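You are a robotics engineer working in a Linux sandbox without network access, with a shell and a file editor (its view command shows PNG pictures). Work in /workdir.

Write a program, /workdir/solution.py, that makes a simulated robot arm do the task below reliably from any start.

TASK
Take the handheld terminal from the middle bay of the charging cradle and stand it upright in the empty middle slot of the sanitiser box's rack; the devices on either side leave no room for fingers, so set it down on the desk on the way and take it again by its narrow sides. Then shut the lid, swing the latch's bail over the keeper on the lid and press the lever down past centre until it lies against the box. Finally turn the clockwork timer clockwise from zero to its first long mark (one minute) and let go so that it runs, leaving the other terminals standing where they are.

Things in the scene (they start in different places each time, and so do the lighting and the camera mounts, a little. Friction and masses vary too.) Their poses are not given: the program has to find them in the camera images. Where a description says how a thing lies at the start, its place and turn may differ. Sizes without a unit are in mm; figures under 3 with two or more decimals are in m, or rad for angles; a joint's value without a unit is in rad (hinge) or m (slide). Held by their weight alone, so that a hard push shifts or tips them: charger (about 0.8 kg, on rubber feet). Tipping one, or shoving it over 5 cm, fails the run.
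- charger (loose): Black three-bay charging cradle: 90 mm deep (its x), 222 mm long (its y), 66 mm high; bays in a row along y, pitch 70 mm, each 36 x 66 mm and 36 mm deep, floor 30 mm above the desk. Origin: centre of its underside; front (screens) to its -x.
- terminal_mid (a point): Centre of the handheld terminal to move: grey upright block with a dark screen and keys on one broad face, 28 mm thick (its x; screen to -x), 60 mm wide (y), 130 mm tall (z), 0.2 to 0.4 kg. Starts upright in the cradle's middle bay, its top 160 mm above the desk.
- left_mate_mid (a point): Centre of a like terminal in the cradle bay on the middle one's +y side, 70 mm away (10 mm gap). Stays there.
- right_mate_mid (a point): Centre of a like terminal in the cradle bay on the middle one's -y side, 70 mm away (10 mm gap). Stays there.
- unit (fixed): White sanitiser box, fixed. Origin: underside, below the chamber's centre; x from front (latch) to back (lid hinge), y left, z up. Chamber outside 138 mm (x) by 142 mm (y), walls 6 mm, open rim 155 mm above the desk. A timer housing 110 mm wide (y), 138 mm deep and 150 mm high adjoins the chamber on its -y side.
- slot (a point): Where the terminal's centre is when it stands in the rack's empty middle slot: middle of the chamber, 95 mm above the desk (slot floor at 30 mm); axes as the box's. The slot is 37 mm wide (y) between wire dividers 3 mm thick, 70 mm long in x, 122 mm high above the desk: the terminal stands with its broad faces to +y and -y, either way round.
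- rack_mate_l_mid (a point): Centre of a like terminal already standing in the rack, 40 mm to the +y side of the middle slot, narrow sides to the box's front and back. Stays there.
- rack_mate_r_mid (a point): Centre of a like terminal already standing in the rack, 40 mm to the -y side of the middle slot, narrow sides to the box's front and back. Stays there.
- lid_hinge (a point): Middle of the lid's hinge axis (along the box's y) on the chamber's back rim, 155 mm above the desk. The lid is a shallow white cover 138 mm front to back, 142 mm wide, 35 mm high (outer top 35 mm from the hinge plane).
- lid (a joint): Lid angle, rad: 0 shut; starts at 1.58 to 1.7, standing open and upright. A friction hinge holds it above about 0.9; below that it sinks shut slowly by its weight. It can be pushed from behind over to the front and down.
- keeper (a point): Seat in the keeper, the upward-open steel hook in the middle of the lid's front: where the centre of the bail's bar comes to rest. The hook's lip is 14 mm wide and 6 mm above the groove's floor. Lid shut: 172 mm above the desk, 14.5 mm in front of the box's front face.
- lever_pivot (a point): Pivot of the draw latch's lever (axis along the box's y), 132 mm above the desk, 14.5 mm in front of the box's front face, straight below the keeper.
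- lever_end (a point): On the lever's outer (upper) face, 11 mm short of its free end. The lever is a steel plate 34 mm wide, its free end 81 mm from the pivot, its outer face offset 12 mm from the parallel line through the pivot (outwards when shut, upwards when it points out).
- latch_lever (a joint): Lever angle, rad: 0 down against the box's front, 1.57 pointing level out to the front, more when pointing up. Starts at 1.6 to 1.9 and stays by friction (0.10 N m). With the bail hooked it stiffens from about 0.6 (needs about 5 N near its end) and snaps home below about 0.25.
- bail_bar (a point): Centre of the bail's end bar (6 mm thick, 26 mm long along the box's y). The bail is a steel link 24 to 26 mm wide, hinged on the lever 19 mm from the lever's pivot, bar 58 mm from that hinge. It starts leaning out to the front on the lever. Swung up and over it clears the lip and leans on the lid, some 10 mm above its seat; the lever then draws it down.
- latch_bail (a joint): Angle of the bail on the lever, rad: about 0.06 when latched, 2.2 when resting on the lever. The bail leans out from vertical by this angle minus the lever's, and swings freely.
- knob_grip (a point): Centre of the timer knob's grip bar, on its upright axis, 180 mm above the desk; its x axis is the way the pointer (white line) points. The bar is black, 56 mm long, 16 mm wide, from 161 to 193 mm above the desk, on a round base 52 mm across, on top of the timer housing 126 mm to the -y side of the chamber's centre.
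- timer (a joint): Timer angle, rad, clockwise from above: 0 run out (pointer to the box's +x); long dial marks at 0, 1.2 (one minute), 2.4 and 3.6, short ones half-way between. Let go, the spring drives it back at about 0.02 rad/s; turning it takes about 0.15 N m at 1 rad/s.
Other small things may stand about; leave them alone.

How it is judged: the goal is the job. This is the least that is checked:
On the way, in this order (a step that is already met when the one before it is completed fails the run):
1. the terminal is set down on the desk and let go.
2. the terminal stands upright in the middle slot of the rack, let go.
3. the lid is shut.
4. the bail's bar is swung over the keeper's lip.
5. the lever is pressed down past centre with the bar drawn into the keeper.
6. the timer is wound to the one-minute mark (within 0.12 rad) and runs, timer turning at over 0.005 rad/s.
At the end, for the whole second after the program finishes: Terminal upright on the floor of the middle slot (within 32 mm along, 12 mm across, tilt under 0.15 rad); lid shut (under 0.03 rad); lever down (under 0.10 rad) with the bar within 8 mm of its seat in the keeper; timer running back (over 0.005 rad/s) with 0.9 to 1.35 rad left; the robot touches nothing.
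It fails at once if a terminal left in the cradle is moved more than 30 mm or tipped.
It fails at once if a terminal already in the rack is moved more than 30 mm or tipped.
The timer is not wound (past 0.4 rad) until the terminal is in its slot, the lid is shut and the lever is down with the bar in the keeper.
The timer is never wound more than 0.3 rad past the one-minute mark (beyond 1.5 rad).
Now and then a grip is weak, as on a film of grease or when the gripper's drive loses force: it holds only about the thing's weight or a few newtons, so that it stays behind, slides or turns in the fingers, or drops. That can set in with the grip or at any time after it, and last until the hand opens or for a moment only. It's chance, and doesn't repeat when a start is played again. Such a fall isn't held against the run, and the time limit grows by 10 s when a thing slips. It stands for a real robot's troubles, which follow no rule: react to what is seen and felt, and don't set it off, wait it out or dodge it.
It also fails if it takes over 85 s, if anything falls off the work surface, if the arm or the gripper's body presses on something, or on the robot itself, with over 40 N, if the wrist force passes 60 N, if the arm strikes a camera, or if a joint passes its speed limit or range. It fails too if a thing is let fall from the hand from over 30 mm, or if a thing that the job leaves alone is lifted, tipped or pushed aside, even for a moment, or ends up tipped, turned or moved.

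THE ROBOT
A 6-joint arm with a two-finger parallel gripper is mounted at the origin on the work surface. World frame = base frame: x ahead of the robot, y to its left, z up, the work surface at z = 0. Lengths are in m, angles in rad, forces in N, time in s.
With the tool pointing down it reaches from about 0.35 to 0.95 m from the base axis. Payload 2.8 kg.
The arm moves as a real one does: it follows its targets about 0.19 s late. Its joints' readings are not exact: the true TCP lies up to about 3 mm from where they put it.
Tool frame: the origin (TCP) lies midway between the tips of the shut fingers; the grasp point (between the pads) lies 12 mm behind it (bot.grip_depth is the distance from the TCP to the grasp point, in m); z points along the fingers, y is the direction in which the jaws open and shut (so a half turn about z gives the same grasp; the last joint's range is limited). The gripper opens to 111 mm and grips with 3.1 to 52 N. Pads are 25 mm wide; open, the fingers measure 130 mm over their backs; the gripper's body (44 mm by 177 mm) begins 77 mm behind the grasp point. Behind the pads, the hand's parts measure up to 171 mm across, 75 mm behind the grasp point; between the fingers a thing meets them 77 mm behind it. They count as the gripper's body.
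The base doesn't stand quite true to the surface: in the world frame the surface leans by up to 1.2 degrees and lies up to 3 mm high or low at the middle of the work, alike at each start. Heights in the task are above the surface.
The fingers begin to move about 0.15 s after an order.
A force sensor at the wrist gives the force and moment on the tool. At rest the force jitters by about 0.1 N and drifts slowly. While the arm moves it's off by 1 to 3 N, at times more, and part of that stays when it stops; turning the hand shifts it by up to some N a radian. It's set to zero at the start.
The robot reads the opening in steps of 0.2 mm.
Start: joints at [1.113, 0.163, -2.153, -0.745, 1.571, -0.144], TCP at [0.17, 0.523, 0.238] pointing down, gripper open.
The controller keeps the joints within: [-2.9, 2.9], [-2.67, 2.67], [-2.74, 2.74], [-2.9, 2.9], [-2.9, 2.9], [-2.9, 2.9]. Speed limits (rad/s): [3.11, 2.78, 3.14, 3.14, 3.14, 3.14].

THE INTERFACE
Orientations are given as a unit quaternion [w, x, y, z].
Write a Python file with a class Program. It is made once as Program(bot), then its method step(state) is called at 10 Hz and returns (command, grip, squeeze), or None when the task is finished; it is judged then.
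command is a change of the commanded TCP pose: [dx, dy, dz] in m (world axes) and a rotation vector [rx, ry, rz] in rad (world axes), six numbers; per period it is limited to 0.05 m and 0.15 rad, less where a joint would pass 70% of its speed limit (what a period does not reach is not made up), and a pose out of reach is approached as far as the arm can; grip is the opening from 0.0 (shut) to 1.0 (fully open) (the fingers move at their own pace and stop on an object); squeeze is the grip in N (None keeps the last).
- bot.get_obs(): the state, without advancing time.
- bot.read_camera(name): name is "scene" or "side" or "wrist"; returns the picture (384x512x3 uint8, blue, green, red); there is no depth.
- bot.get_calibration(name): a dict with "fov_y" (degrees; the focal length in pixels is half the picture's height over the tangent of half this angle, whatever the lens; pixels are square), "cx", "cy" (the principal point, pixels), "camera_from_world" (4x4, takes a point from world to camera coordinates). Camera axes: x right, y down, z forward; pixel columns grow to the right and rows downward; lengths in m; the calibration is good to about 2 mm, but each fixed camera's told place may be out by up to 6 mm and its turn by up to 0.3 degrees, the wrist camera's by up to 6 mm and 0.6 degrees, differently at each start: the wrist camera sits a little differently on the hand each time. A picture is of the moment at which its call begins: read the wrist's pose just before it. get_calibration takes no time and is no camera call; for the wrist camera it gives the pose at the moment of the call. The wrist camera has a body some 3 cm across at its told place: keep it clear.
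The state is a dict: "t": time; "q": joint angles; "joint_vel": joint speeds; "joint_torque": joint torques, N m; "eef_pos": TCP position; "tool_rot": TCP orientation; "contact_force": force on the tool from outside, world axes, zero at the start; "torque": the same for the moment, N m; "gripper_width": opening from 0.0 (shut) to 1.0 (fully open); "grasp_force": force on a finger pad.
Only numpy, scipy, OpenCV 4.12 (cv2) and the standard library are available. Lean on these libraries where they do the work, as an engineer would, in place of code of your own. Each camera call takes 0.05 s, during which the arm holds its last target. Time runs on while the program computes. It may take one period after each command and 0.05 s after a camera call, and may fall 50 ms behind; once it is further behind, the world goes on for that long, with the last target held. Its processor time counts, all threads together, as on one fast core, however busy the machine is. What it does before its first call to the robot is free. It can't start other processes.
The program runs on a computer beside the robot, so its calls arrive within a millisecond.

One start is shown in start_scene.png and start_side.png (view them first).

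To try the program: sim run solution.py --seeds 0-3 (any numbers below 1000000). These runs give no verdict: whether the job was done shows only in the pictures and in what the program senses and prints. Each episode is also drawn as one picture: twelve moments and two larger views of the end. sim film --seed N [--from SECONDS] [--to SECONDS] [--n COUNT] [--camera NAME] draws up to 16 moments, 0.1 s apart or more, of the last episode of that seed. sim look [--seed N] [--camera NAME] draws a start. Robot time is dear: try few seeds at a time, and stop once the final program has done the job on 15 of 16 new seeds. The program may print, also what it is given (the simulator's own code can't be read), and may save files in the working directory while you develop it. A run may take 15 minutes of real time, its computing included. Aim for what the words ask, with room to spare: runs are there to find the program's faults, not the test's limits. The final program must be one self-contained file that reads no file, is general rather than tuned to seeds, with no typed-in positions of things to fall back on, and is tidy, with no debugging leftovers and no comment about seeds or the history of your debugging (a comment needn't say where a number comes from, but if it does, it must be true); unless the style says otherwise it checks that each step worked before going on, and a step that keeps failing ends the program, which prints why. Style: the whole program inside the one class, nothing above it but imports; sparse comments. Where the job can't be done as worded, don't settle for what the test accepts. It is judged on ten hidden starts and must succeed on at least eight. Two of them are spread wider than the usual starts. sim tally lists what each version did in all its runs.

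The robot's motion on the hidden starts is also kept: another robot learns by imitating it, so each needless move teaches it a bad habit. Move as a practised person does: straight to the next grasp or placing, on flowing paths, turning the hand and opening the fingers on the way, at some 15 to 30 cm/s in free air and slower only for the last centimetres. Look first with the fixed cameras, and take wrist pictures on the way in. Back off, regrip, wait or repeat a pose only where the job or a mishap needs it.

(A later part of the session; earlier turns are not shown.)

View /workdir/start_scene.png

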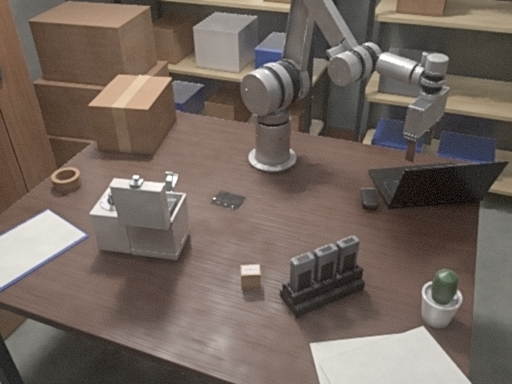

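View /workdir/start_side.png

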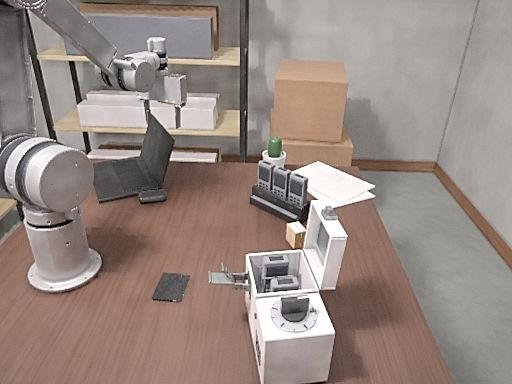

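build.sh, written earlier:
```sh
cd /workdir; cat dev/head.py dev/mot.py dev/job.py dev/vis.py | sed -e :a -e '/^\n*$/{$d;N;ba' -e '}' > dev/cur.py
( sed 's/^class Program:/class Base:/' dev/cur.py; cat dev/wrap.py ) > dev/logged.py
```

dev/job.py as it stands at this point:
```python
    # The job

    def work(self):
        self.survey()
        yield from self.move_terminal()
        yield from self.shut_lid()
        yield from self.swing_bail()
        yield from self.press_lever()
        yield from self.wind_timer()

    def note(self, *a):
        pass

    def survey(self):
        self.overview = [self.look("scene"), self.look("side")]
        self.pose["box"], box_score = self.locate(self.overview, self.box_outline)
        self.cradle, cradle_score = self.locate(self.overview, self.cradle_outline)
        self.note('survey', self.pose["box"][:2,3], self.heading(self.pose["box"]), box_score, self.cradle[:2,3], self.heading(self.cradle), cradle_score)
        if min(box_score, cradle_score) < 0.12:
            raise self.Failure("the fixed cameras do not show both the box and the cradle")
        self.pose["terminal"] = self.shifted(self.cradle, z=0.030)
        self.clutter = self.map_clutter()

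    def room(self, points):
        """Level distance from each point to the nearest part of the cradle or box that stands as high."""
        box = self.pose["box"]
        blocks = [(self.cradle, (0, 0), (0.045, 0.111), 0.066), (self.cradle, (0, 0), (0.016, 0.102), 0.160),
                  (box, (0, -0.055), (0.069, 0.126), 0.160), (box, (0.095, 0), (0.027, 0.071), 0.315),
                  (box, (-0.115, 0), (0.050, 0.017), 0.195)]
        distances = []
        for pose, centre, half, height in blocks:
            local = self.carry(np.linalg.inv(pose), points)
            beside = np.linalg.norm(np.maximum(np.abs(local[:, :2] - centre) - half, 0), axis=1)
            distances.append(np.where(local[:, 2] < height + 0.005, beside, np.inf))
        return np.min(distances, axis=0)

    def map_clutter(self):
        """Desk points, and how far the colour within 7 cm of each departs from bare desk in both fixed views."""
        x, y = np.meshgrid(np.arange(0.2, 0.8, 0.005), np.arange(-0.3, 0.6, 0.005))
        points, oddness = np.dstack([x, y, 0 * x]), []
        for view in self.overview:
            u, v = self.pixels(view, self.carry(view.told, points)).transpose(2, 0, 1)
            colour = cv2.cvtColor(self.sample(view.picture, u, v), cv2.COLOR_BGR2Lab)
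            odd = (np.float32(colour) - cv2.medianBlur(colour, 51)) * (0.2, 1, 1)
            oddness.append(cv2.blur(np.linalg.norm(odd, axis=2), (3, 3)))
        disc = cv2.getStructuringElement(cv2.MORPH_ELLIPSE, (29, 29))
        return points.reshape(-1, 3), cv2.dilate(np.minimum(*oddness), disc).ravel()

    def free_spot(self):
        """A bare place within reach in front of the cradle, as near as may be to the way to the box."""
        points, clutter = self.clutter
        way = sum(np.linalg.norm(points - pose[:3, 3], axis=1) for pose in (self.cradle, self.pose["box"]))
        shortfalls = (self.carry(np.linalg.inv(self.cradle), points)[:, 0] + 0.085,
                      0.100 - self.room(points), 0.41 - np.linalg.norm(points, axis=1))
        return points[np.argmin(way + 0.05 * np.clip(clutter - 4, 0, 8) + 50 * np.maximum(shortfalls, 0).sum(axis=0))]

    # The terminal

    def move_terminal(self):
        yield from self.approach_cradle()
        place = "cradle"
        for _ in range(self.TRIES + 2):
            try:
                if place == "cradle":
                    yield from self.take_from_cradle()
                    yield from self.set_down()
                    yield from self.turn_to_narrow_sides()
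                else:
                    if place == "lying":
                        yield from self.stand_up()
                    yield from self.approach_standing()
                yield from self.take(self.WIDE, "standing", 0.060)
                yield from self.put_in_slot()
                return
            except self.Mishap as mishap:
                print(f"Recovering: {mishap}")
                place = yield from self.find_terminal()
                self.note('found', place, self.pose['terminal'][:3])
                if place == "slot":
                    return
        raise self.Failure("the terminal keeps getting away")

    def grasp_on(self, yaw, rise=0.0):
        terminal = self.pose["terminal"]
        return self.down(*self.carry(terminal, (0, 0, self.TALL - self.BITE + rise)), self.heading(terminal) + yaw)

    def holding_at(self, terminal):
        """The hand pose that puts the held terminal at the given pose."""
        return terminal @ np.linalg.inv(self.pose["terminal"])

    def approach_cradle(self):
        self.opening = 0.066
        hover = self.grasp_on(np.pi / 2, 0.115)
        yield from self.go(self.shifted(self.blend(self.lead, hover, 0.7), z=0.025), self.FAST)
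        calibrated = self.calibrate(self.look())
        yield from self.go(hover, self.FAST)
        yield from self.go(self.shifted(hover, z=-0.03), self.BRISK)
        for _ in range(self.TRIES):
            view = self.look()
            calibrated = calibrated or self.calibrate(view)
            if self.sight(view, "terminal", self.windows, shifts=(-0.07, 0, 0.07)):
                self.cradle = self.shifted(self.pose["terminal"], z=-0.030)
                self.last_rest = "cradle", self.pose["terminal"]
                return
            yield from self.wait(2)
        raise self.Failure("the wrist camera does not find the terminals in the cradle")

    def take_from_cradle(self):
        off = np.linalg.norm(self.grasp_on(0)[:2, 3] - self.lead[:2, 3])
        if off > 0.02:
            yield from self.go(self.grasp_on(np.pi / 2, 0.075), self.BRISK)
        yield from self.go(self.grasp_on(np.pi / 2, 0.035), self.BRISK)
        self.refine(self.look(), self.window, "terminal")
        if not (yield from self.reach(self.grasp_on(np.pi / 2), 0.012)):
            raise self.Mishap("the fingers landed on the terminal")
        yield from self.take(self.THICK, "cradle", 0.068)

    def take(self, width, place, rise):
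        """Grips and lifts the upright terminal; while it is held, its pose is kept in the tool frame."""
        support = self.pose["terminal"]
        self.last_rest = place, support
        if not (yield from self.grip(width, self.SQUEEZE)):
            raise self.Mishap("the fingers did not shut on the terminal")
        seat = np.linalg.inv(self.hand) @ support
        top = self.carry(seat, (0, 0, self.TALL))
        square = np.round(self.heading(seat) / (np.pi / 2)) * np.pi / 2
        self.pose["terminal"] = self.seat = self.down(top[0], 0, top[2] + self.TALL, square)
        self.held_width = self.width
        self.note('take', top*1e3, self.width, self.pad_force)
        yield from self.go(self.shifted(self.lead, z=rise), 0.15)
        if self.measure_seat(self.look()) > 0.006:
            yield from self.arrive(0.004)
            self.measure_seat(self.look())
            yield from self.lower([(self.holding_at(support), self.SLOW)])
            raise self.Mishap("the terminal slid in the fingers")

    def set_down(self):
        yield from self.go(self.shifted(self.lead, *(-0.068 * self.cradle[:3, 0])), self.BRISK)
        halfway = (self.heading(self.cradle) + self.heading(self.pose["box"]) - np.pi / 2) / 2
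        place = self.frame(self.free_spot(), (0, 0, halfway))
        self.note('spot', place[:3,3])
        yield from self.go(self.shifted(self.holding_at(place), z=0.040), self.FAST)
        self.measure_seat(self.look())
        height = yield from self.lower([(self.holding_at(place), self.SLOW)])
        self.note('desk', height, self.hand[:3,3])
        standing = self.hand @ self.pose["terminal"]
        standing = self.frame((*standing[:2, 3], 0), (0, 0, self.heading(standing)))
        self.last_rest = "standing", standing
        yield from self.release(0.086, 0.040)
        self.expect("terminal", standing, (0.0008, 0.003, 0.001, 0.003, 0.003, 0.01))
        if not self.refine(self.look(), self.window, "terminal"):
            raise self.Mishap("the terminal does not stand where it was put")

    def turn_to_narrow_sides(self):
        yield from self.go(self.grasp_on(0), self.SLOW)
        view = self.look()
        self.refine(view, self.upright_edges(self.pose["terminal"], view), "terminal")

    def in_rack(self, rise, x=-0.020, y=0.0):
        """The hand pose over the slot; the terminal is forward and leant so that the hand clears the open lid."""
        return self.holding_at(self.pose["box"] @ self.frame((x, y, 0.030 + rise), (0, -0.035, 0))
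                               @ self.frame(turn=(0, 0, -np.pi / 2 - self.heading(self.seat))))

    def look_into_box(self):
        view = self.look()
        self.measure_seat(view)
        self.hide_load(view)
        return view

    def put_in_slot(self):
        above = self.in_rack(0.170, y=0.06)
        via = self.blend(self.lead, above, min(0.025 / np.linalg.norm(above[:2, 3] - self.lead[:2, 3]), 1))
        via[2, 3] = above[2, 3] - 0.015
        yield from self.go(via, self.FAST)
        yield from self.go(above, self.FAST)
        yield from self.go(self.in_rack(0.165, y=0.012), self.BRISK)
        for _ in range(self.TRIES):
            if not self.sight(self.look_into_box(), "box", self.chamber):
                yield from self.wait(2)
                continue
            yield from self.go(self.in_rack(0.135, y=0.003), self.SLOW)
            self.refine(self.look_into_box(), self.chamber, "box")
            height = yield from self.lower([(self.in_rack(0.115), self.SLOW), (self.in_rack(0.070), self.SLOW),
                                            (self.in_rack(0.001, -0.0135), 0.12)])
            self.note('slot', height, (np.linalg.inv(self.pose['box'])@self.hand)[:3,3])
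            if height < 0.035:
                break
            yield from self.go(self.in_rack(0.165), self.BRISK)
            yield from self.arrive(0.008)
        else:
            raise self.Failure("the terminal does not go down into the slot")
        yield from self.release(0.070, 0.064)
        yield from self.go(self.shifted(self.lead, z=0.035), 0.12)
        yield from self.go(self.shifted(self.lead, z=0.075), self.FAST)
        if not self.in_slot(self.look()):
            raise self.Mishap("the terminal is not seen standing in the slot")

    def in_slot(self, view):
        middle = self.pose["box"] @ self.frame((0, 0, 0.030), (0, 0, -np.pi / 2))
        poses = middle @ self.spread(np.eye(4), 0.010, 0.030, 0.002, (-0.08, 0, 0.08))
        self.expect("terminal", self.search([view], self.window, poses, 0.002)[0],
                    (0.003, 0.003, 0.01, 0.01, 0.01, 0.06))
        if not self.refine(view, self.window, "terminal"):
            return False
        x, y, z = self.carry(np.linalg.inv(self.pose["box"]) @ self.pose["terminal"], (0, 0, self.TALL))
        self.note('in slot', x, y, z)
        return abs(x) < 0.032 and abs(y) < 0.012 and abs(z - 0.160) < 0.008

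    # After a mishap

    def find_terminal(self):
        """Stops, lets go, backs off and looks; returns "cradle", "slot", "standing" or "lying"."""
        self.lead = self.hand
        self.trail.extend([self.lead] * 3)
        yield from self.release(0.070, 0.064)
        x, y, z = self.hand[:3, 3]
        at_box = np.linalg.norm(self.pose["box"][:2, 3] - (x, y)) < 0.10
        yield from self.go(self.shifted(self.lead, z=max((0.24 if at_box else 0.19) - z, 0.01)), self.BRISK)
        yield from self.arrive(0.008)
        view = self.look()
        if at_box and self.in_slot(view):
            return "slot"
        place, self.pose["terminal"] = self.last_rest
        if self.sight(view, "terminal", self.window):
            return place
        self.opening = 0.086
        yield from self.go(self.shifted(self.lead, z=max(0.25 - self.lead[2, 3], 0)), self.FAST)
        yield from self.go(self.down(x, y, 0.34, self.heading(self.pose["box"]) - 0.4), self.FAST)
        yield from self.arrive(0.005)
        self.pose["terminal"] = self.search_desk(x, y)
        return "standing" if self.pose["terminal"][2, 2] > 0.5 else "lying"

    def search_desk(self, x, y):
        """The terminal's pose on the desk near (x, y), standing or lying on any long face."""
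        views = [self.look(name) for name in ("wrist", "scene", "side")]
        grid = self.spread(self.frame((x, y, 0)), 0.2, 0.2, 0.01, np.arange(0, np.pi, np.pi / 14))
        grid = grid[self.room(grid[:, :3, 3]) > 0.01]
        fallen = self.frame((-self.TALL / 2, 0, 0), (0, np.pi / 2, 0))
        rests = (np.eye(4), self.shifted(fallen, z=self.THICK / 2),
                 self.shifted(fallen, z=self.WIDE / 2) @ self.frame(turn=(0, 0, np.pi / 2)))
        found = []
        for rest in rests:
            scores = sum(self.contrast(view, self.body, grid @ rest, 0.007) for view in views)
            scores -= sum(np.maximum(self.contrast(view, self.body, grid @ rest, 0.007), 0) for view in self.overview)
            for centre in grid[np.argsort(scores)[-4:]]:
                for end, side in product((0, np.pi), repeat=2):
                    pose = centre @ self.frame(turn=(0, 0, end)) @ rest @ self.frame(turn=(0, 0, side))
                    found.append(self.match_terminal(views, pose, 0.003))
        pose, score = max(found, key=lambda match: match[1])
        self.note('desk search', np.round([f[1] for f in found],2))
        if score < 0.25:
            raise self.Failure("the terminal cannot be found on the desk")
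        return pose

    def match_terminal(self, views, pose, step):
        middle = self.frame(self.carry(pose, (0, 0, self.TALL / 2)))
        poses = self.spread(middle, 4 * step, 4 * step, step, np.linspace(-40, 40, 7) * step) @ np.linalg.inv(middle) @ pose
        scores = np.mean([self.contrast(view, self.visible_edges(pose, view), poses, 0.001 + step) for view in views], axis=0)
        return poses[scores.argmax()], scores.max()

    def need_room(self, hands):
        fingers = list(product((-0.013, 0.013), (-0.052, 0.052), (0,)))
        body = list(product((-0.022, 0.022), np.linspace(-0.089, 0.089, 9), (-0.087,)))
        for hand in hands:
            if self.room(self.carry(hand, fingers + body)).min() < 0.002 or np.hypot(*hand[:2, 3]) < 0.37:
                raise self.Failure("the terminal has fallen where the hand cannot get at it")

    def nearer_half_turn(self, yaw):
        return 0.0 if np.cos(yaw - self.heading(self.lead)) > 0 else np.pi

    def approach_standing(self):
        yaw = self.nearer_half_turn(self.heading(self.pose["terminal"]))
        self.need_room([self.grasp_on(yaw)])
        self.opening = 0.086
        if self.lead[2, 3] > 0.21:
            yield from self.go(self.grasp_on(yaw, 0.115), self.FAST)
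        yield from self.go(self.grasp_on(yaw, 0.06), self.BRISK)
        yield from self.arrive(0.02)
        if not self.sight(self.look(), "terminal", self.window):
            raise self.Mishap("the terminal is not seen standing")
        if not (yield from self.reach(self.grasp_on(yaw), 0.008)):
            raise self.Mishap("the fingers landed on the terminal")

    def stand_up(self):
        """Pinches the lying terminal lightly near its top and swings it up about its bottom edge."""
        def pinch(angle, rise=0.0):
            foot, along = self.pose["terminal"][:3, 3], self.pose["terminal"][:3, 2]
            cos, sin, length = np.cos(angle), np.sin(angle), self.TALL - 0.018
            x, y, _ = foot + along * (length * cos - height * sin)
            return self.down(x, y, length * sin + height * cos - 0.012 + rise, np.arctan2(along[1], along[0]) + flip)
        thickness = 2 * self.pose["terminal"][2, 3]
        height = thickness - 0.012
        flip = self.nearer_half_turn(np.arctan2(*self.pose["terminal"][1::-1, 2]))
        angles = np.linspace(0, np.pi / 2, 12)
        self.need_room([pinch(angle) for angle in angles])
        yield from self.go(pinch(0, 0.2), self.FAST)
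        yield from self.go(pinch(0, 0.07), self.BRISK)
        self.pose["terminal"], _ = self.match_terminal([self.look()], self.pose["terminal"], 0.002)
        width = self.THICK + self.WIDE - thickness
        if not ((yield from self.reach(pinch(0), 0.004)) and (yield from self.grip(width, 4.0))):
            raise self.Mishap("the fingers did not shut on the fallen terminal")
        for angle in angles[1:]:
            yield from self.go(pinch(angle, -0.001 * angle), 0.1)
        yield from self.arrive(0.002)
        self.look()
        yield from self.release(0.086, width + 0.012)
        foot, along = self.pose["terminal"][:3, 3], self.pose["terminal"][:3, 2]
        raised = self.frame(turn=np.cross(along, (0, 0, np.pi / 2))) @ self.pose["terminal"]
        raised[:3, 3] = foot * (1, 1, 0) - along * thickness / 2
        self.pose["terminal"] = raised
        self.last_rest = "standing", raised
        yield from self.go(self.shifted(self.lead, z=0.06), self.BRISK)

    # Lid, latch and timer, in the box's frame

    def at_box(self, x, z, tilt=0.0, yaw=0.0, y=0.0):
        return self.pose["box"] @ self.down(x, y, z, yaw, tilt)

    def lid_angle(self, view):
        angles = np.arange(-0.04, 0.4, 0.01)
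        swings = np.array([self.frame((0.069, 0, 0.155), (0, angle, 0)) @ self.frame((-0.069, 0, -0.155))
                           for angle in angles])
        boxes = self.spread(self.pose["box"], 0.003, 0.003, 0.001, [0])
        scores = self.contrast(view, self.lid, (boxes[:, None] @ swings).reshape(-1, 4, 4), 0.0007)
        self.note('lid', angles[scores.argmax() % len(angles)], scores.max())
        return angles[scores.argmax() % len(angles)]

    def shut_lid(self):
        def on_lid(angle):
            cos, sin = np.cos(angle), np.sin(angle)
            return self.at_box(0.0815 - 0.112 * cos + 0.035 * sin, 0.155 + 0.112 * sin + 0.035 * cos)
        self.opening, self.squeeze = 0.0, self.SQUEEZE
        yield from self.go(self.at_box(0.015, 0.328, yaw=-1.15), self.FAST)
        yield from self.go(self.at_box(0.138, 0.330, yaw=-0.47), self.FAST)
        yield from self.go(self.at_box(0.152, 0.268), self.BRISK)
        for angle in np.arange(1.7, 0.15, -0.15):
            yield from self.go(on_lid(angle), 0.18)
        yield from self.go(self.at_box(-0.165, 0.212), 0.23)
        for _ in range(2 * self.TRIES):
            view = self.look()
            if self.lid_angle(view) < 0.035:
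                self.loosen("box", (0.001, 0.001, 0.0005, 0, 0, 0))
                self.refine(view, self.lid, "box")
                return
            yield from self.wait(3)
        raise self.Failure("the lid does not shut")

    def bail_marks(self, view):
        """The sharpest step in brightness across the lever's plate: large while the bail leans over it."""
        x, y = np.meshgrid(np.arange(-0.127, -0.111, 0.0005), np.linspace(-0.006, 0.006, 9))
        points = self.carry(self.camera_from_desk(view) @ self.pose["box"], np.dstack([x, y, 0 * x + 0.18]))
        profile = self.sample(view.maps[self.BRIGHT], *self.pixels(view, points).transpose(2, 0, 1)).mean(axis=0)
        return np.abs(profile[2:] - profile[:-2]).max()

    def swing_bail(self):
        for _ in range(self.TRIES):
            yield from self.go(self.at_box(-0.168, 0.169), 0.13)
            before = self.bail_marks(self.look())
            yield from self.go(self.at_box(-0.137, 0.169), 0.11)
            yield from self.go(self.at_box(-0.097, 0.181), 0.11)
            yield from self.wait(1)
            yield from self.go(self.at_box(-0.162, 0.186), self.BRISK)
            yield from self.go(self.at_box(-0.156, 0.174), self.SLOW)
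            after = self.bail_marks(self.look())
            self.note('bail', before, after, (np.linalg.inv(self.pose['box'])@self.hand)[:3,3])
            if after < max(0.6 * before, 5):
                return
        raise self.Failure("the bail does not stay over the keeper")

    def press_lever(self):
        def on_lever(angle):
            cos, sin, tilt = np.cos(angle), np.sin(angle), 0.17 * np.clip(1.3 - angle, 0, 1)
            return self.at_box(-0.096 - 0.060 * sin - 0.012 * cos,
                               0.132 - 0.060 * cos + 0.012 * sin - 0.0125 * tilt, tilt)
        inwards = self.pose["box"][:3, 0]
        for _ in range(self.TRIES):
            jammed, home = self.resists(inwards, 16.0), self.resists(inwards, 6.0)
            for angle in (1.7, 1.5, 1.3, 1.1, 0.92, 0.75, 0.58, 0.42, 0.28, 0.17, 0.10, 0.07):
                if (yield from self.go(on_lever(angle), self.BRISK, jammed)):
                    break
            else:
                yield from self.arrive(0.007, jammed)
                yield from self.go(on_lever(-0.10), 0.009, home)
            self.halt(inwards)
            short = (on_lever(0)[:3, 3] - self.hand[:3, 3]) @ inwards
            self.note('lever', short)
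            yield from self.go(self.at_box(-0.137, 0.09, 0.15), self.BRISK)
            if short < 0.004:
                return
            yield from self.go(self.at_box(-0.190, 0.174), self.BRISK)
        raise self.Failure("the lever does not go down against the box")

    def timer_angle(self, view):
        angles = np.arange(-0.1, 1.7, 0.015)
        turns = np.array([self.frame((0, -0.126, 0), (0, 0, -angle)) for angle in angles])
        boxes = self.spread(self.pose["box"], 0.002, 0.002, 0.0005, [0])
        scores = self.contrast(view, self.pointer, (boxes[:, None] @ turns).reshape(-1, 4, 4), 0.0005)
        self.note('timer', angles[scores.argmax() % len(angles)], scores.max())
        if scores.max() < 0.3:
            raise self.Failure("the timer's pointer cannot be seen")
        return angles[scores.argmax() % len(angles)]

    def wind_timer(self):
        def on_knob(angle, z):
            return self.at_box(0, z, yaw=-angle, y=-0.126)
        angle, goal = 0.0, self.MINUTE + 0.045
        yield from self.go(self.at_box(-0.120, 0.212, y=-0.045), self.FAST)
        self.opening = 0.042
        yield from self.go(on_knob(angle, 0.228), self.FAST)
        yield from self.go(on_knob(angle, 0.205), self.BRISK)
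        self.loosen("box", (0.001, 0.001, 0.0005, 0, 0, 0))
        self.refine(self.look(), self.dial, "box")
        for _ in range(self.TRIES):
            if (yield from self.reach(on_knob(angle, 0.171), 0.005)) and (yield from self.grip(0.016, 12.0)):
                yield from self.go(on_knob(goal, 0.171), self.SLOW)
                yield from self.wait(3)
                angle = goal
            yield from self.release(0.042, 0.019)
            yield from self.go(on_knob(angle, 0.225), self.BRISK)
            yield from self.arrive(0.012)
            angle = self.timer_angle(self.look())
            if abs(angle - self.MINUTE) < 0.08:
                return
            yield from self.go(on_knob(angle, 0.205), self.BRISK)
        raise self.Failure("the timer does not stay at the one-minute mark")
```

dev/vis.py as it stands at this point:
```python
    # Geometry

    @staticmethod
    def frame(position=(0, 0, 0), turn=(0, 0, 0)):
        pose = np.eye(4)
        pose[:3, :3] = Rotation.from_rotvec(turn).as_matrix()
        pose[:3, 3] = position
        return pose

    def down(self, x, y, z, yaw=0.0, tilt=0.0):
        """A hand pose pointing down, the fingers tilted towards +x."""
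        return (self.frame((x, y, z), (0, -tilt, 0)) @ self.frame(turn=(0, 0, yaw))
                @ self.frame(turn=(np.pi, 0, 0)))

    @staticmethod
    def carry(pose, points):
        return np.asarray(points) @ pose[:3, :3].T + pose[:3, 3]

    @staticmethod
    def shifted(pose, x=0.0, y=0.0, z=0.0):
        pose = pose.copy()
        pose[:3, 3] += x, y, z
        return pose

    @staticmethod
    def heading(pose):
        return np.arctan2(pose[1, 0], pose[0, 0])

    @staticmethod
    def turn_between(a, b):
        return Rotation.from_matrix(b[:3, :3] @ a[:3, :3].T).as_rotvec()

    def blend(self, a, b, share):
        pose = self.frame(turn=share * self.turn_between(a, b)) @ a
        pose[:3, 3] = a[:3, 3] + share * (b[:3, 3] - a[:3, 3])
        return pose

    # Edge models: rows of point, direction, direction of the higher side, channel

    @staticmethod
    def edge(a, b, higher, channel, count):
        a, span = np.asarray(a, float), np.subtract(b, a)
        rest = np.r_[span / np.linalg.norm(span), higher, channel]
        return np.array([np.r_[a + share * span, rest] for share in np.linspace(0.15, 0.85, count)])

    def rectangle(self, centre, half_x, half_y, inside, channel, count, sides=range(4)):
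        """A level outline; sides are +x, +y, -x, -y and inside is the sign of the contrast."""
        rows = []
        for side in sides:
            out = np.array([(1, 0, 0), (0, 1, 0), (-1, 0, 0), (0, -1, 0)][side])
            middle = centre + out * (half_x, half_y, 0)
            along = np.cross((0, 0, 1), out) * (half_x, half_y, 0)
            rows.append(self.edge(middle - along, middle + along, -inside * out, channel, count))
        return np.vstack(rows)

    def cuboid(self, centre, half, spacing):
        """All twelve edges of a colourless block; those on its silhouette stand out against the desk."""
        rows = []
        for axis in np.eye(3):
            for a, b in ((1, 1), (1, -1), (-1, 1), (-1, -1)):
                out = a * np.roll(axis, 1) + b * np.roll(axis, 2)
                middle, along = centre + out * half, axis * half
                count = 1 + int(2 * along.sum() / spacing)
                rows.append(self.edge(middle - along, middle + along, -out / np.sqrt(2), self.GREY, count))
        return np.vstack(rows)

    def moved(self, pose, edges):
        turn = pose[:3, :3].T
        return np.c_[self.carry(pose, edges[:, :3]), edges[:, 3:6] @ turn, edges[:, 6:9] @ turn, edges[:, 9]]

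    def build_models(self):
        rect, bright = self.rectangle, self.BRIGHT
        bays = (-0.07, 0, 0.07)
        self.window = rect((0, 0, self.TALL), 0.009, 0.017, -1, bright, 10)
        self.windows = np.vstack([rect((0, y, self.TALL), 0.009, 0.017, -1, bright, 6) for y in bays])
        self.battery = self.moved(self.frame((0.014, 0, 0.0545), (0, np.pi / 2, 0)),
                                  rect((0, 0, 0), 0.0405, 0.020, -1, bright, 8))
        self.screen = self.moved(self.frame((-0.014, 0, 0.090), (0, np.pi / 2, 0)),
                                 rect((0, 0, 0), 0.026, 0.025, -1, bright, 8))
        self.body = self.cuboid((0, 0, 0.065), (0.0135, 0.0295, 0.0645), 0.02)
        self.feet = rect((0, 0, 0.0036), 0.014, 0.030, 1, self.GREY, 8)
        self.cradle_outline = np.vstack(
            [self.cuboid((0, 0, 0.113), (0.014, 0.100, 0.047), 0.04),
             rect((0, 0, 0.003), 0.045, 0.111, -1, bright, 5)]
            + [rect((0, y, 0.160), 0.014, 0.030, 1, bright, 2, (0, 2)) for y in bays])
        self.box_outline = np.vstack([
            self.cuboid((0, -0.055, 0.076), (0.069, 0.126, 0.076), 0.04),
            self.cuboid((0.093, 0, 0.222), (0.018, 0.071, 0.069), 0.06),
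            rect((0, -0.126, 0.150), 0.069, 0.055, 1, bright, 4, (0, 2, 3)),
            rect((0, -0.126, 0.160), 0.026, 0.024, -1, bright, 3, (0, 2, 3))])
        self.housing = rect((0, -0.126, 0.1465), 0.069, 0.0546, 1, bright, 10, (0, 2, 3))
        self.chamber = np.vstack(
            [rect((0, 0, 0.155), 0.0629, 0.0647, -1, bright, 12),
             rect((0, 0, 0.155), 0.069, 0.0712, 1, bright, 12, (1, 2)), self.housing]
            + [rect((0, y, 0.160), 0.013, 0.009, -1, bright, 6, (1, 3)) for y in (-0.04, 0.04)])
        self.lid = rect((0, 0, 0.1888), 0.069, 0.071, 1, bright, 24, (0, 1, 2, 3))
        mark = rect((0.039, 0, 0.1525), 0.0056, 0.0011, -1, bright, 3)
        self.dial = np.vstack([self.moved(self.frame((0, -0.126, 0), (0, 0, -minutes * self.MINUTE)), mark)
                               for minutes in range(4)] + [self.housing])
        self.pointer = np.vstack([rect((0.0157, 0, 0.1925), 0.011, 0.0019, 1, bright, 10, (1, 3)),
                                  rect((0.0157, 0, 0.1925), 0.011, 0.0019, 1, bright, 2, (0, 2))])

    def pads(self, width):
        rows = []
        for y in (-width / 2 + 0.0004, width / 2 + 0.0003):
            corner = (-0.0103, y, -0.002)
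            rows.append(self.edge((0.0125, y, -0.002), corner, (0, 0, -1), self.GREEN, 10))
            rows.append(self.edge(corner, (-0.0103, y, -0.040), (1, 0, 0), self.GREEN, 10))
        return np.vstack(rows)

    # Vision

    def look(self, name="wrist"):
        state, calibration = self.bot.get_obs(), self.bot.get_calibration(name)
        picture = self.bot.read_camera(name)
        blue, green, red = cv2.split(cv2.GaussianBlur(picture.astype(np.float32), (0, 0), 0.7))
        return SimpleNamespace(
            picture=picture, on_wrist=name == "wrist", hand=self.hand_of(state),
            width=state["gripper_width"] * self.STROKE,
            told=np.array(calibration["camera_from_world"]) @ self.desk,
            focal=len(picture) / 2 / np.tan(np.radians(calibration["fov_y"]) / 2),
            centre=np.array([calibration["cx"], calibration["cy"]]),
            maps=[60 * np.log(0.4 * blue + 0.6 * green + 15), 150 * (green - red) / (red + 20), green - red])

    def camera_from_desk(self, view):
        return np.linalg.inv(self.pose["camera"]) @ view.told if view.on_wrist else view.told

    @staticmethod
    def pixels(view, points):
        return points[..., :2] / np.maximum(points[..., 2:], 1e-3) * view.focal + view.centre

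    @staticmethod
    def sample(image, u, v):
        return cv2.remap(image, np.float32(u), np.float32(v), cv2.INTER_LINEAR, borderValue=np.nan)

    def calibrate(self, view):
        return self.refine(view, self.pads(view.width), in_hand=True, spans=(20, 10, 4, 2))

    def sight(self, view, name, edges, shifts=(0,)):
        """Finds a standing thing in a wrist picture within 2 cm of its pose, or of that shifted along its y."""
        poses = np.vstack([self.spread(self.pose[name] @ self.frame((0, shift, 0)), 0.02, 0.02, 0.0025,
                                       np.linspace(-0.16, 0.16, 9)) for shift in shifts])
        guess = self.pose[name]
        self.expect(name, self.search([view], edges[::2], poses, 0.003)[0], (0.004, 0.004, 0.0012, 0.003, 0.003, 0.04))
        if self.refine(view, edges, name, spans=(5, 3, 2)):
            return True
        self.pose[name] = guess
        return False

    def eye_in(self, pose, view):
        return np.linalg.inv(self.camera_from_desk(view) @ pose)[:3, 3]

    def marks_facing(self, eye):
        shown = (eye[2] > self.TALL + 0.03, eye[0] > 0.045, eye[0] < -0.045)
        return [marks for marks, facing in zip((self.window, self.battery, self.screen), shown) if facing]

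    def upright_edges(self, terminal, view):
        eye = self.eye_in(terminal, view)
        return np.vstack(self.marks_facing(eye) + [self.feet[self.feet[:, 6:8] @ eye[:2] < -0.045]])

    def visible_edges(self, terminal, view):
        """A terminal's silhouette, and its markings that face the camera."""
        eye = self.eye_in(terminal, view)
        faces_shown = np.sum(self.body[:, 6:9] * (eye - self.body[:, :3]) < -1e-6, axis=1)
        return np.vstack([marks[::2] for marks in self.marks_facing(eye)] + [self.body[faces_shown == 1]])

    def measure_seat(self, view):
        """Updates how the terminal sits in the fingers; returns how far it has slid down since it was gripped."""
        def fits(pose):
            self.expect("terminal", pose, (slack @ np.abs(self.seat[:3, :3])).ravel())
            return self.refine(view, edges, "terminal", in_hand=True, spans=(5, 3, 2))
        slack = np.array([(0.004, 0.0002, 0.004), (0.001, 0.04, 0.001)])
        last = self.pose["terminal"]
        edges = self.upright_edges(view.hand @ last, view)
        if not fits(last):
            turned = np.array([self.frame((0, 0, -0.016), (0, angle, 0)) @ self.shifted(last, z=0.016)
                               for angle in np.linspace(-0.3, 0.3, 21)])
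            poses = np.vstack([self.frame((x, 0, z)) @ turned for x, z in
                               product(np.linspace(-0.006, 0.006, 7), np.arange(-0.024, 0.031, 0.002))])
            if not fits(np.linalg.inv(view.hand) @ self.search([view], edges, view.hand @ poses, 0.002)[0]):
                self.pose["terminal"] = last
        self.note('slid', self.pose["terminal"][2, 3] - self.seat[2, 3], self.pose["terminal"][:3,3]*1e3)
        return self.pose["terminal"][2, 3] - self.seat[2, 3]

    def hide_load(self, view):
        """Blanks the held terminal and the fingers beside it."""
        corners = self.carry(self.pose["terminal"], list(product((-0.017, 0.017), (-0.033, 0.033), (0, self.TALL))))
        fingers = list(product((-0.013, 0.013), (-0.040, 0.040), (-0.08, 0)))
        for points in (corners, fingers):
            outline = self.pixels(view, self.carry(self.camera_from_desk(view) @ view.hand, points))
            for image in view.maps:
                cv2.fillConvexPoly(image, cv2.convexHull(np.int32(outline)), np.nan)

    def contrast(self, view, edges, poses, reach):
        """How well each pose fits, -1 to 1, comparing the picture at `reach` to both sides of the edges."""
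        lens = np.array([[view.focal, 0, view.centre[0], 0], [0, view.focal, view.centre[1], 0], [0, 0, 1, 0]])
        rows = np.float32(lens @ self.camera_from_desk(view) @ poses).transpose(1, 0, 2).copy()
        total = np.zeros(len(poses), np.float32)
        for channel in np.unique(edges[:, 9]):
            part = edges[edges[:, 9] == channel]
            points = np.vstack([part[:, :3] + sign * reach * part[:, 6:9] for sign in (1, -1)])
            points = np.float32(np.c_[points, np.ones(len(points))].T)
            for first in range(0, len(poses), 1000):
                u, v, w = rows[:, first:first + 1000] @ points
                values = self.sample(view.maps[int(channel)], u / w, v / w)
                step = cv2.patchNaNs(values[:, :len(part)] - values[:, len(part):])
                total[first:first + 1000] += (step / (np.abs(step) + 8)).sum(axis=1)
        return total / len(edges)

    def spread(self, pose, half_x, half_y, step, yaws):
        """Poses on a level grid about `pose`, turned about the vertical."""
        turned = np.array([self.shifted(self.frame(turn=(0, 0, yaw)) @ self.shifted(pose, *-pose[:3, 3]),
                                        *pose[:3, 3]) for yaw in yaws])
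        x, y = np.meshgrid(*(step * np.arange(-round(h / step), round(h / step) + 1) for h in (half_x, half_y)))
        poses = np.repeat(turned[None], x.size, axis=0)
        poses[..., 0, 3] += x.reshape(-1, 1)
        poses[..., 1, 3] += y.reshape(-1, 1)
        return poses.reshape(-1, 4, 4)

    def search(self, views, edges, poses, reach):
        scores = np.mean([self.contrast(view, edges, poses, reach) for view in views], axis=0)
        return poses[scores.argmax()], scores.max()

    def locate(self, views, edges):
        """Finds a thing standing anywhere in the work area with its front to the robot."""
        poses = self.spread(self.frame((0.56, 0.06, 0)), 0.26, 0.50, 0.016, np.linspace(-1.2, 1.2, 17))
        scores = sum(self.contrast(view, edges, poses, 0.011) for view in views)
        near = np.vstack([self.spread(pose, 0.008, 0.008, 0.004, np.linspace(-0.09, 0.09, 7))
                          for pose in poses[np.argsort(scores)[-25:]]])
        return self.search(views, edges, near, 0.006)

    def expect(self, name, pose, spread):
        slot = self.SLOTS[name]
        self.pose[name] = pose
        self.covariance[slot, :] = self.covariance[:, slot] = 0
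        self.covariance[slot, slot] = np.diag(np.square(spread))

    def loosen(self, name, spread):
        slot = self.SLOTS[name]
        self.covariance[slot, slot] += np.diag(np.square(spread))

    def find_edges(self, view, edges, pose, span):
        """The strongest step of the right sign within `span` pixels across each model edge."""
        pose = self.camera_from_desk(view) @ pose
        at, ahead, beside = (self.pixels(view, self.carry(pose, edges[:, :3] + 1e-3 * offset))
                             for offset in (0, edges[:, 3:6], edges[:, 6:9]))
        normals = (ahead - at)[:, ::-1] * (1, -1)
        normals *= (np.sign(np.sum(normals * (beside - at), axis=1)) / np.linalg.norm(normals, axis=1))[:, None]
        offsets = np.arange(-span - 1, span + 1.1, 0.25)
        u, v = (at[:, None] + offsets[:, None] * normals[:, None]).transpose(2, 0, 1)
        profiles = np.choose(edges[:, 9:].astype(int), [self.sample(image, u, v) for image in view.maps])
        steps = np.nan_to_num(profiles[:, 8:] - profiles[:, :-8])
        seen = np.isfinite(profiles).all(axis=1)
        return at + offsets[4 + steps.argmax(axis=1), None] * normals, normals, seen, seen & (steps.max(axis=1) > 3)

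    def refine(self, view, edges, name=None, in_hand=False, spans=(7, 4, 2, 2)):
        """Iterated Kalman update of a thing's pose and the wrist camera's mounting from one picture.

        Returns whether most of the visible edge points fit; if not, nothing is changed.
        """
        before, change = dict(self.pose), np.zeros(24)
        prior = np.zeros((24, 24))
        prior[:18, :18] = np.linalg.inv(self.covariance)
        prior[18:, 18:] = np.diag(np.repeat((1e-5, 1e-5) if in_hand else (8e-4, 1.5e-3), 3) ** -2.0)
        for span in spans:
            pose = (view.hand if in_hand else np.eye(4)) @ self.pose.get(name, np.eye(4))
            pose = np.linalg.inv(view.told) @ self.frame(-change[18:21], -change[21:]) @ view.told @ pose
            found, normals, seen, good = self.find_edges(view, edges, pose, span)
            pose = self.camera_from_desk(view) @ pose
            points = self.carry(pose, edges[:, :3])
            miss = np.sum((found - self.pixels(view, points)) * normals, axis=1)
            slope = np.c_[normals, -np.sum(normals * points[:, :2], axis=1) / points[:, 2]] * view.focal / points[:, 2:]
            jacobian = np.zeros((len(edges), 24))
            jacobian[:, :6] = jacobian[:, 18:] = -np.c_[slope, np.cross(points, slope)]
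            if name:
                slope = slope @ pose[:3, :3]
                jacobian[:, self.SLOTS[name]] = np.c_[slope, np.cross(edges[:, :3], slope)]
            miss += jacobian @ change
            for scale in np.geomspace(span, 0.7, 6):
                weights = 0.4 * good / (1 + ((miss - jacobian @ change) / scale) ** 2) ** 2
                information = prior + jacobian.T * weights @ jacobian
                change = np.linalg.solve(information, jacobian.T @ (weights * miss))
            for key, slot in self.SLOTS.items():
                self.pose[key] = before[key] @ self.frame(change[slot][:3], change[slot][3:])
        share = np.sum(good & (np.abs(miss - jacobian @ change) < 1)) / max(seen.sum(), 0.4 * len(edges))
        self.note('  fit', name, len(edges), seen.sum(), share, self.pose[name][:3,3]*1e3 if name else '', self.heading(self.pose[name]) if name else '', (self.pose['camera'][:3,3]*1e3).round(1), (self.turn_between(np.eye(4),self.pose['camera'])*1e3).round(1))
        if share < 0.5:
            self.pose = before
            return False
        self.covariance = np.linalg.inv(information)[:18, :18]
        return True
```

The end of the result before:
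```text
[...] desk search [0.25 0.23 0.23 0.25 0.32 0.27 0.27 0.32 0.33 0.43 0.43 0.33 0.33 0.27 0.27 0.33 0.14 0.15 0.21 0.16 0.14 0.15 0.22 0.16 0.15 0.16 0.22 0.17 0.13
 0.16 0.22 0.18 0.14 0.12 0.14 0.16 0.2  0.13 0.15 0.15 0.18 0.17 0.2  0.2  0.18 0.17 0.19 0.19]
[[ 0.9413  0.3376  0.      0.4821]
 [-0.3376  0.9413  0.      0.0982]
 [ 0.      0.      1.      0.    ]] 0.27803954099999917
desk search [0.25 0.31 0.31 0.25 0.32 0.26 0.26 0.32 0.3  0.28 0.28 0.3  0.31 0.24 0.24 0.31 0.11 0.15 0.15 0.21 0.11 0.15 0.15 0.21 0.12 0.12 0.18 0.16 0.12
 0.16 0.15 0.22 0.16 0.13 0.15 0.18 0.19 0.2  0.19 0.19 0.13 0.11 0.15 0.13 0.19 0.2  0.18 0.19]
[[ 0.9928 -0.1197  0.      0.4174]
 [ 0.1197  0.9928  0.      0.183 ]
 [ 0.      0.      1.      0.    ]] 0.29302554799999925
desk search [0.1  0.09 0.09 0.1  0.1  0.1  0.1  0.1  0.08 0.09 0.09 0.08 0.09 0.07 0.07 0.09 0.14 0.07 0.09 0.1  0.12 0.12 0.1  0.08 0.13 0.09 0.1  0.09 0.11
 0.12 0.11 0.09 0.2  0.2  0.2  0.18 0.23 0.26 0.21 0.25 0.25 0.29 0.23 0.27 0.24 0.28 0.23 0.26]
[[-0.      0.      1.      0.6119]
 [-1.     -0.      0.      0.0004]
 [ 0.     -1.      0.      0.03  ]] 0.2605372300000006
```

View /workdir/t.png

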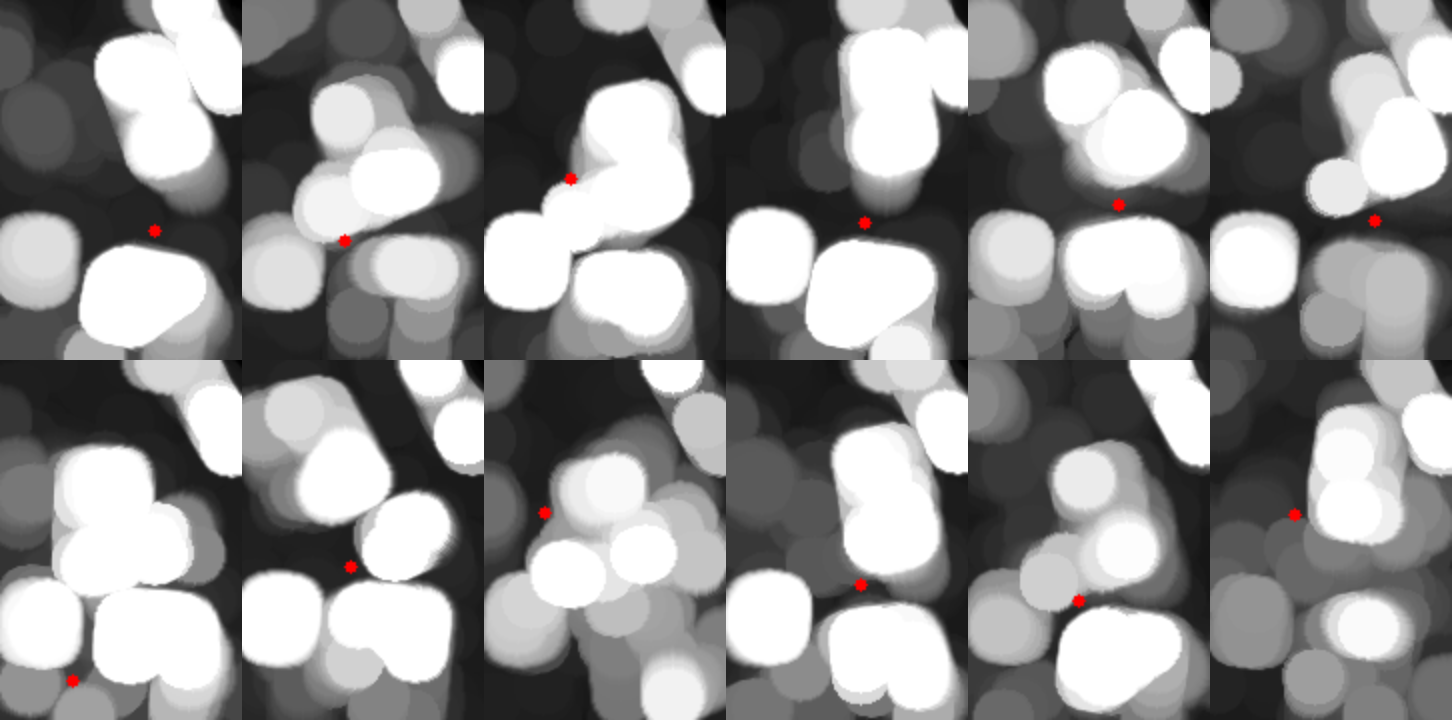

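```bash
cd /workdir; python3 - <<'E'
j=open('dev/job.py').read()
a=j.index('    def free_spot'); b=j.index('    # The terminal')
j=j[:a]+'''    def free_spot(self):
        """A bare place within reach before or behind the cradle, as near as may be to the way to the box."""
        points, clutter = self.clutter
        by_cradle, by_box = (self.carry(np.linalg.inv(pose), points) for pose in (self.cradle, self.pose["box"]))
        way = np.linalg.norm(by_cradle, axis=1) + np.linalg.norm(by_box, axis=1)
        shortfalls = (0.085 - np.abs(by_cradle[:, 0]), 0.13 - by_box[:, 1],
                      0.100 - self.room(points), 0.41 - np.linalg.norm(points, axis=1))
        return points[np.argmin(way + 0.05 * np.clip(clutter - 4, 0, 12) + 50 * np.maximum(shortfalls, 0).sum(axis=0))]

'''+j[b:]
a=j.index('        yield from self.go(self.shifted(self.lead, *(-0.068'); b=j.index("        self.note('desk', height")
j=j[:a]+'''        halfway = (self.heading(self.cradle) + self.heading(self.pose["box"]) - np.pi / 2) / 2
        place = self.frame(self.free_spot(), (0, 0, halfway))
        self.note('spot', place[:3,3])
        outwards = self.cradle[:3, 0] * np.sign((place[:3, 3] - self.cradle[:3, 3]) @ self.cradle[:3, 0])
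        yield from self.go(self.shifted(self.lead, *(0.068 * outwards)), self.BRISK)
        yield from self.go(self.shifted(self.holding_at(place), z=0.065), self.FAST)
        yield from self.go(self.shifted(self.holding_at(place), z=0.035), self.BRISK)
        self.measure_seat(self.look())
        height = yield from self.lower([(self.holding_at(place), self.SLOW)])
'''+j[b:]
a=j.index('        for _ in range(self.TRIES):\n            view = self.look()\n            calibrated'); b=j.index("        self.refine(self.look(), self.window, \"terminal\")\n        if not (yield from self.reach(self.grasp_on(np.pi / 2)")
j=j[:a]+'''        for _ in range(self.TRIES):
            view, guess = self.look(), self.pose["terminal"]
            calibrated = calibrated or self.calibrate(view)
            if (self.sight(view, "terminal", self.windows, along=0.08)
                    and np.linalg.norm(self.pose["terminal"][:3, 3] - guess[:3, 3]) < 0.025):
                self.cradle = self.shifted(self.pose["terminal"], z=-0.030)
                self.last_rest = "cradle", self.pose["terminal"]
                return
            yield from self.go(self.grasp_on(np.pi / 2, 0.10), self.BRISK)
            yield from self.wait(3)
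        raise self.Failure("the wrist camera does not find the terminals in the cradle")

    def take_from_cradle(self):
        yield from self.go(self.grasp_on(np.pi / 2, 0.040), self.BRISK)
'''+j[b:]
j=j.replace('''        if score < 0.25:
            raise self.Failure("the terminal cannot be found on the desk")
        return pose''','''        if score < 0.2:
            raise self.Failure("the terminal cannot be found on the desk")
        return self.match_terminal(views[:1], pose, 0.002)[0]''')
j=j.replace('''        if self.sight(view, "terminal", self.window):
            return place
''','''        if self.sight(view, "terminal", self.window):
            yield from self.go(self.down(*self.pose["terminal"][:2, 3], self.lead[2, 3], self.heading(self.lead)), self.BRISK)
            return place
''').replace('''        if self.sight(view, "terminal", self.window):
            yield''','''        if np.hypot(*(self.pose["terminal"][:2, 3] - (x, y))) < 0.04 and self.sight(view, "terminal", self.window):
            yield''')
open('dev/job.py','w').write(j)
s=open('dev/vis.py').read()
a=s.index('    def sight'); b=s.index("        self.expect(name, self.search")
s=s[:a]+'''    def sight(self, view, name, edges, along=0.025):
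        """Finds a standing thing in a wrist picture near where it is thought to be."""
        guess = self.pose[name]
        poses = guess @ self.spread(np.eye(4), 0.025, along, 0.0025, np.linspace(-0.2, 0.2, 11))
'''+s[b:]
s=s.replace('''            + [rect((0, y, 0.160), 0.014, 0.030, 1, bright, 2, (0, 2)) for y in bays])''','''            + [rect((0, y, 0.160), 0.014, 0.030, 1, bright, 2, (0, 2)) for y in bays]
            + [self.edge((0.014, y + side * 0.019, 0.08), (0.014, y + side * 0.019, 0.125), (0, side, 0), bright, 2)
               for y, side in product(bays, (-1, 1))]
            + [self.edge((0.014, y - 0.02, 0.125), (0.014, y + 0.02, 0.125), (0, 0, 1), bright, 3) for y in bays])''')
open('dev/vis.py','w').write(s)
E
sh dev/build.sh; cd dev; OPENBLAS_NUM_THREADS=1 python3 tl.py | head -12
```

View /workdir/t.png

```text
[ 0.59 -0.16 -0.24  0.29  0.19 -0.01 -0.03  0.58  0.33  0.36  0.37  0.22  0.01 -0.07] 0.36
[ 0.59 -0.15 -0.15  0.3   0.2   0.    0.04  0.54  0.22  0.51  0.32  0.19  0.   -0.07] 0.34
[ 0.57 -0.17  0.06  0.32  0.19 -0.   -0.04  0.58  0.21  0.18  0.37  0.23 -0.   -0.07] 0.38
[ 0.58 -0.14 -0.15  0.34  0.21 -0.   -0.04  0.6   0.35  0.09  0.35  0.21 -0.   -0.07] 0.37
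[ 0.58 -0.09  0.18  0.28  0.17 -0.03 -0.01  0.57  0.31  0.66  0.33  0.19 -0.   -0.07] 0.33
[ 0.58 -0.16 -0.03  0.3   0.19 -0.   -0.04  0.64  0.28  0.3   0.29  0.19 -0.24 -0.4 ] 0.37
[ 0.59 -0.11 -0.09  0.3   0.21 -0.   -0.04  0.46  0.21 -0.06  0.35  0.24  0.   -0.08] 0.36
[ 0.58 -0.1  -0.09  0.32  0.22 -0.01 -0.03  0.42  0.37  0.48  0.4   0.24 -0.    0.05] 0.34
[ 0.58 -0.1   0.09  0.31  0.17 -0.04 -0.    0.51  0.18  0.18  0.31  0.21  0.01  0.07] 0.33
[ 0.6  -0.16  0.09  0.31  0.18 -0.04 -0.01  0.6   0.25  0.12  0.38  0.23  0.   -0.07] 0.37
[ 0.6  -0.16 -0.12  0.31  0.21  0.    0.04  0.54  0.21  0.21  0.32  0.19  0.   -0.07] 0.39
[ 0.57 -0.14 -0.21  0.26  0.2  -0.   -0.03  0.57  0.3  -0.15  0.31  0.22  0.    0.07] 0.37
```

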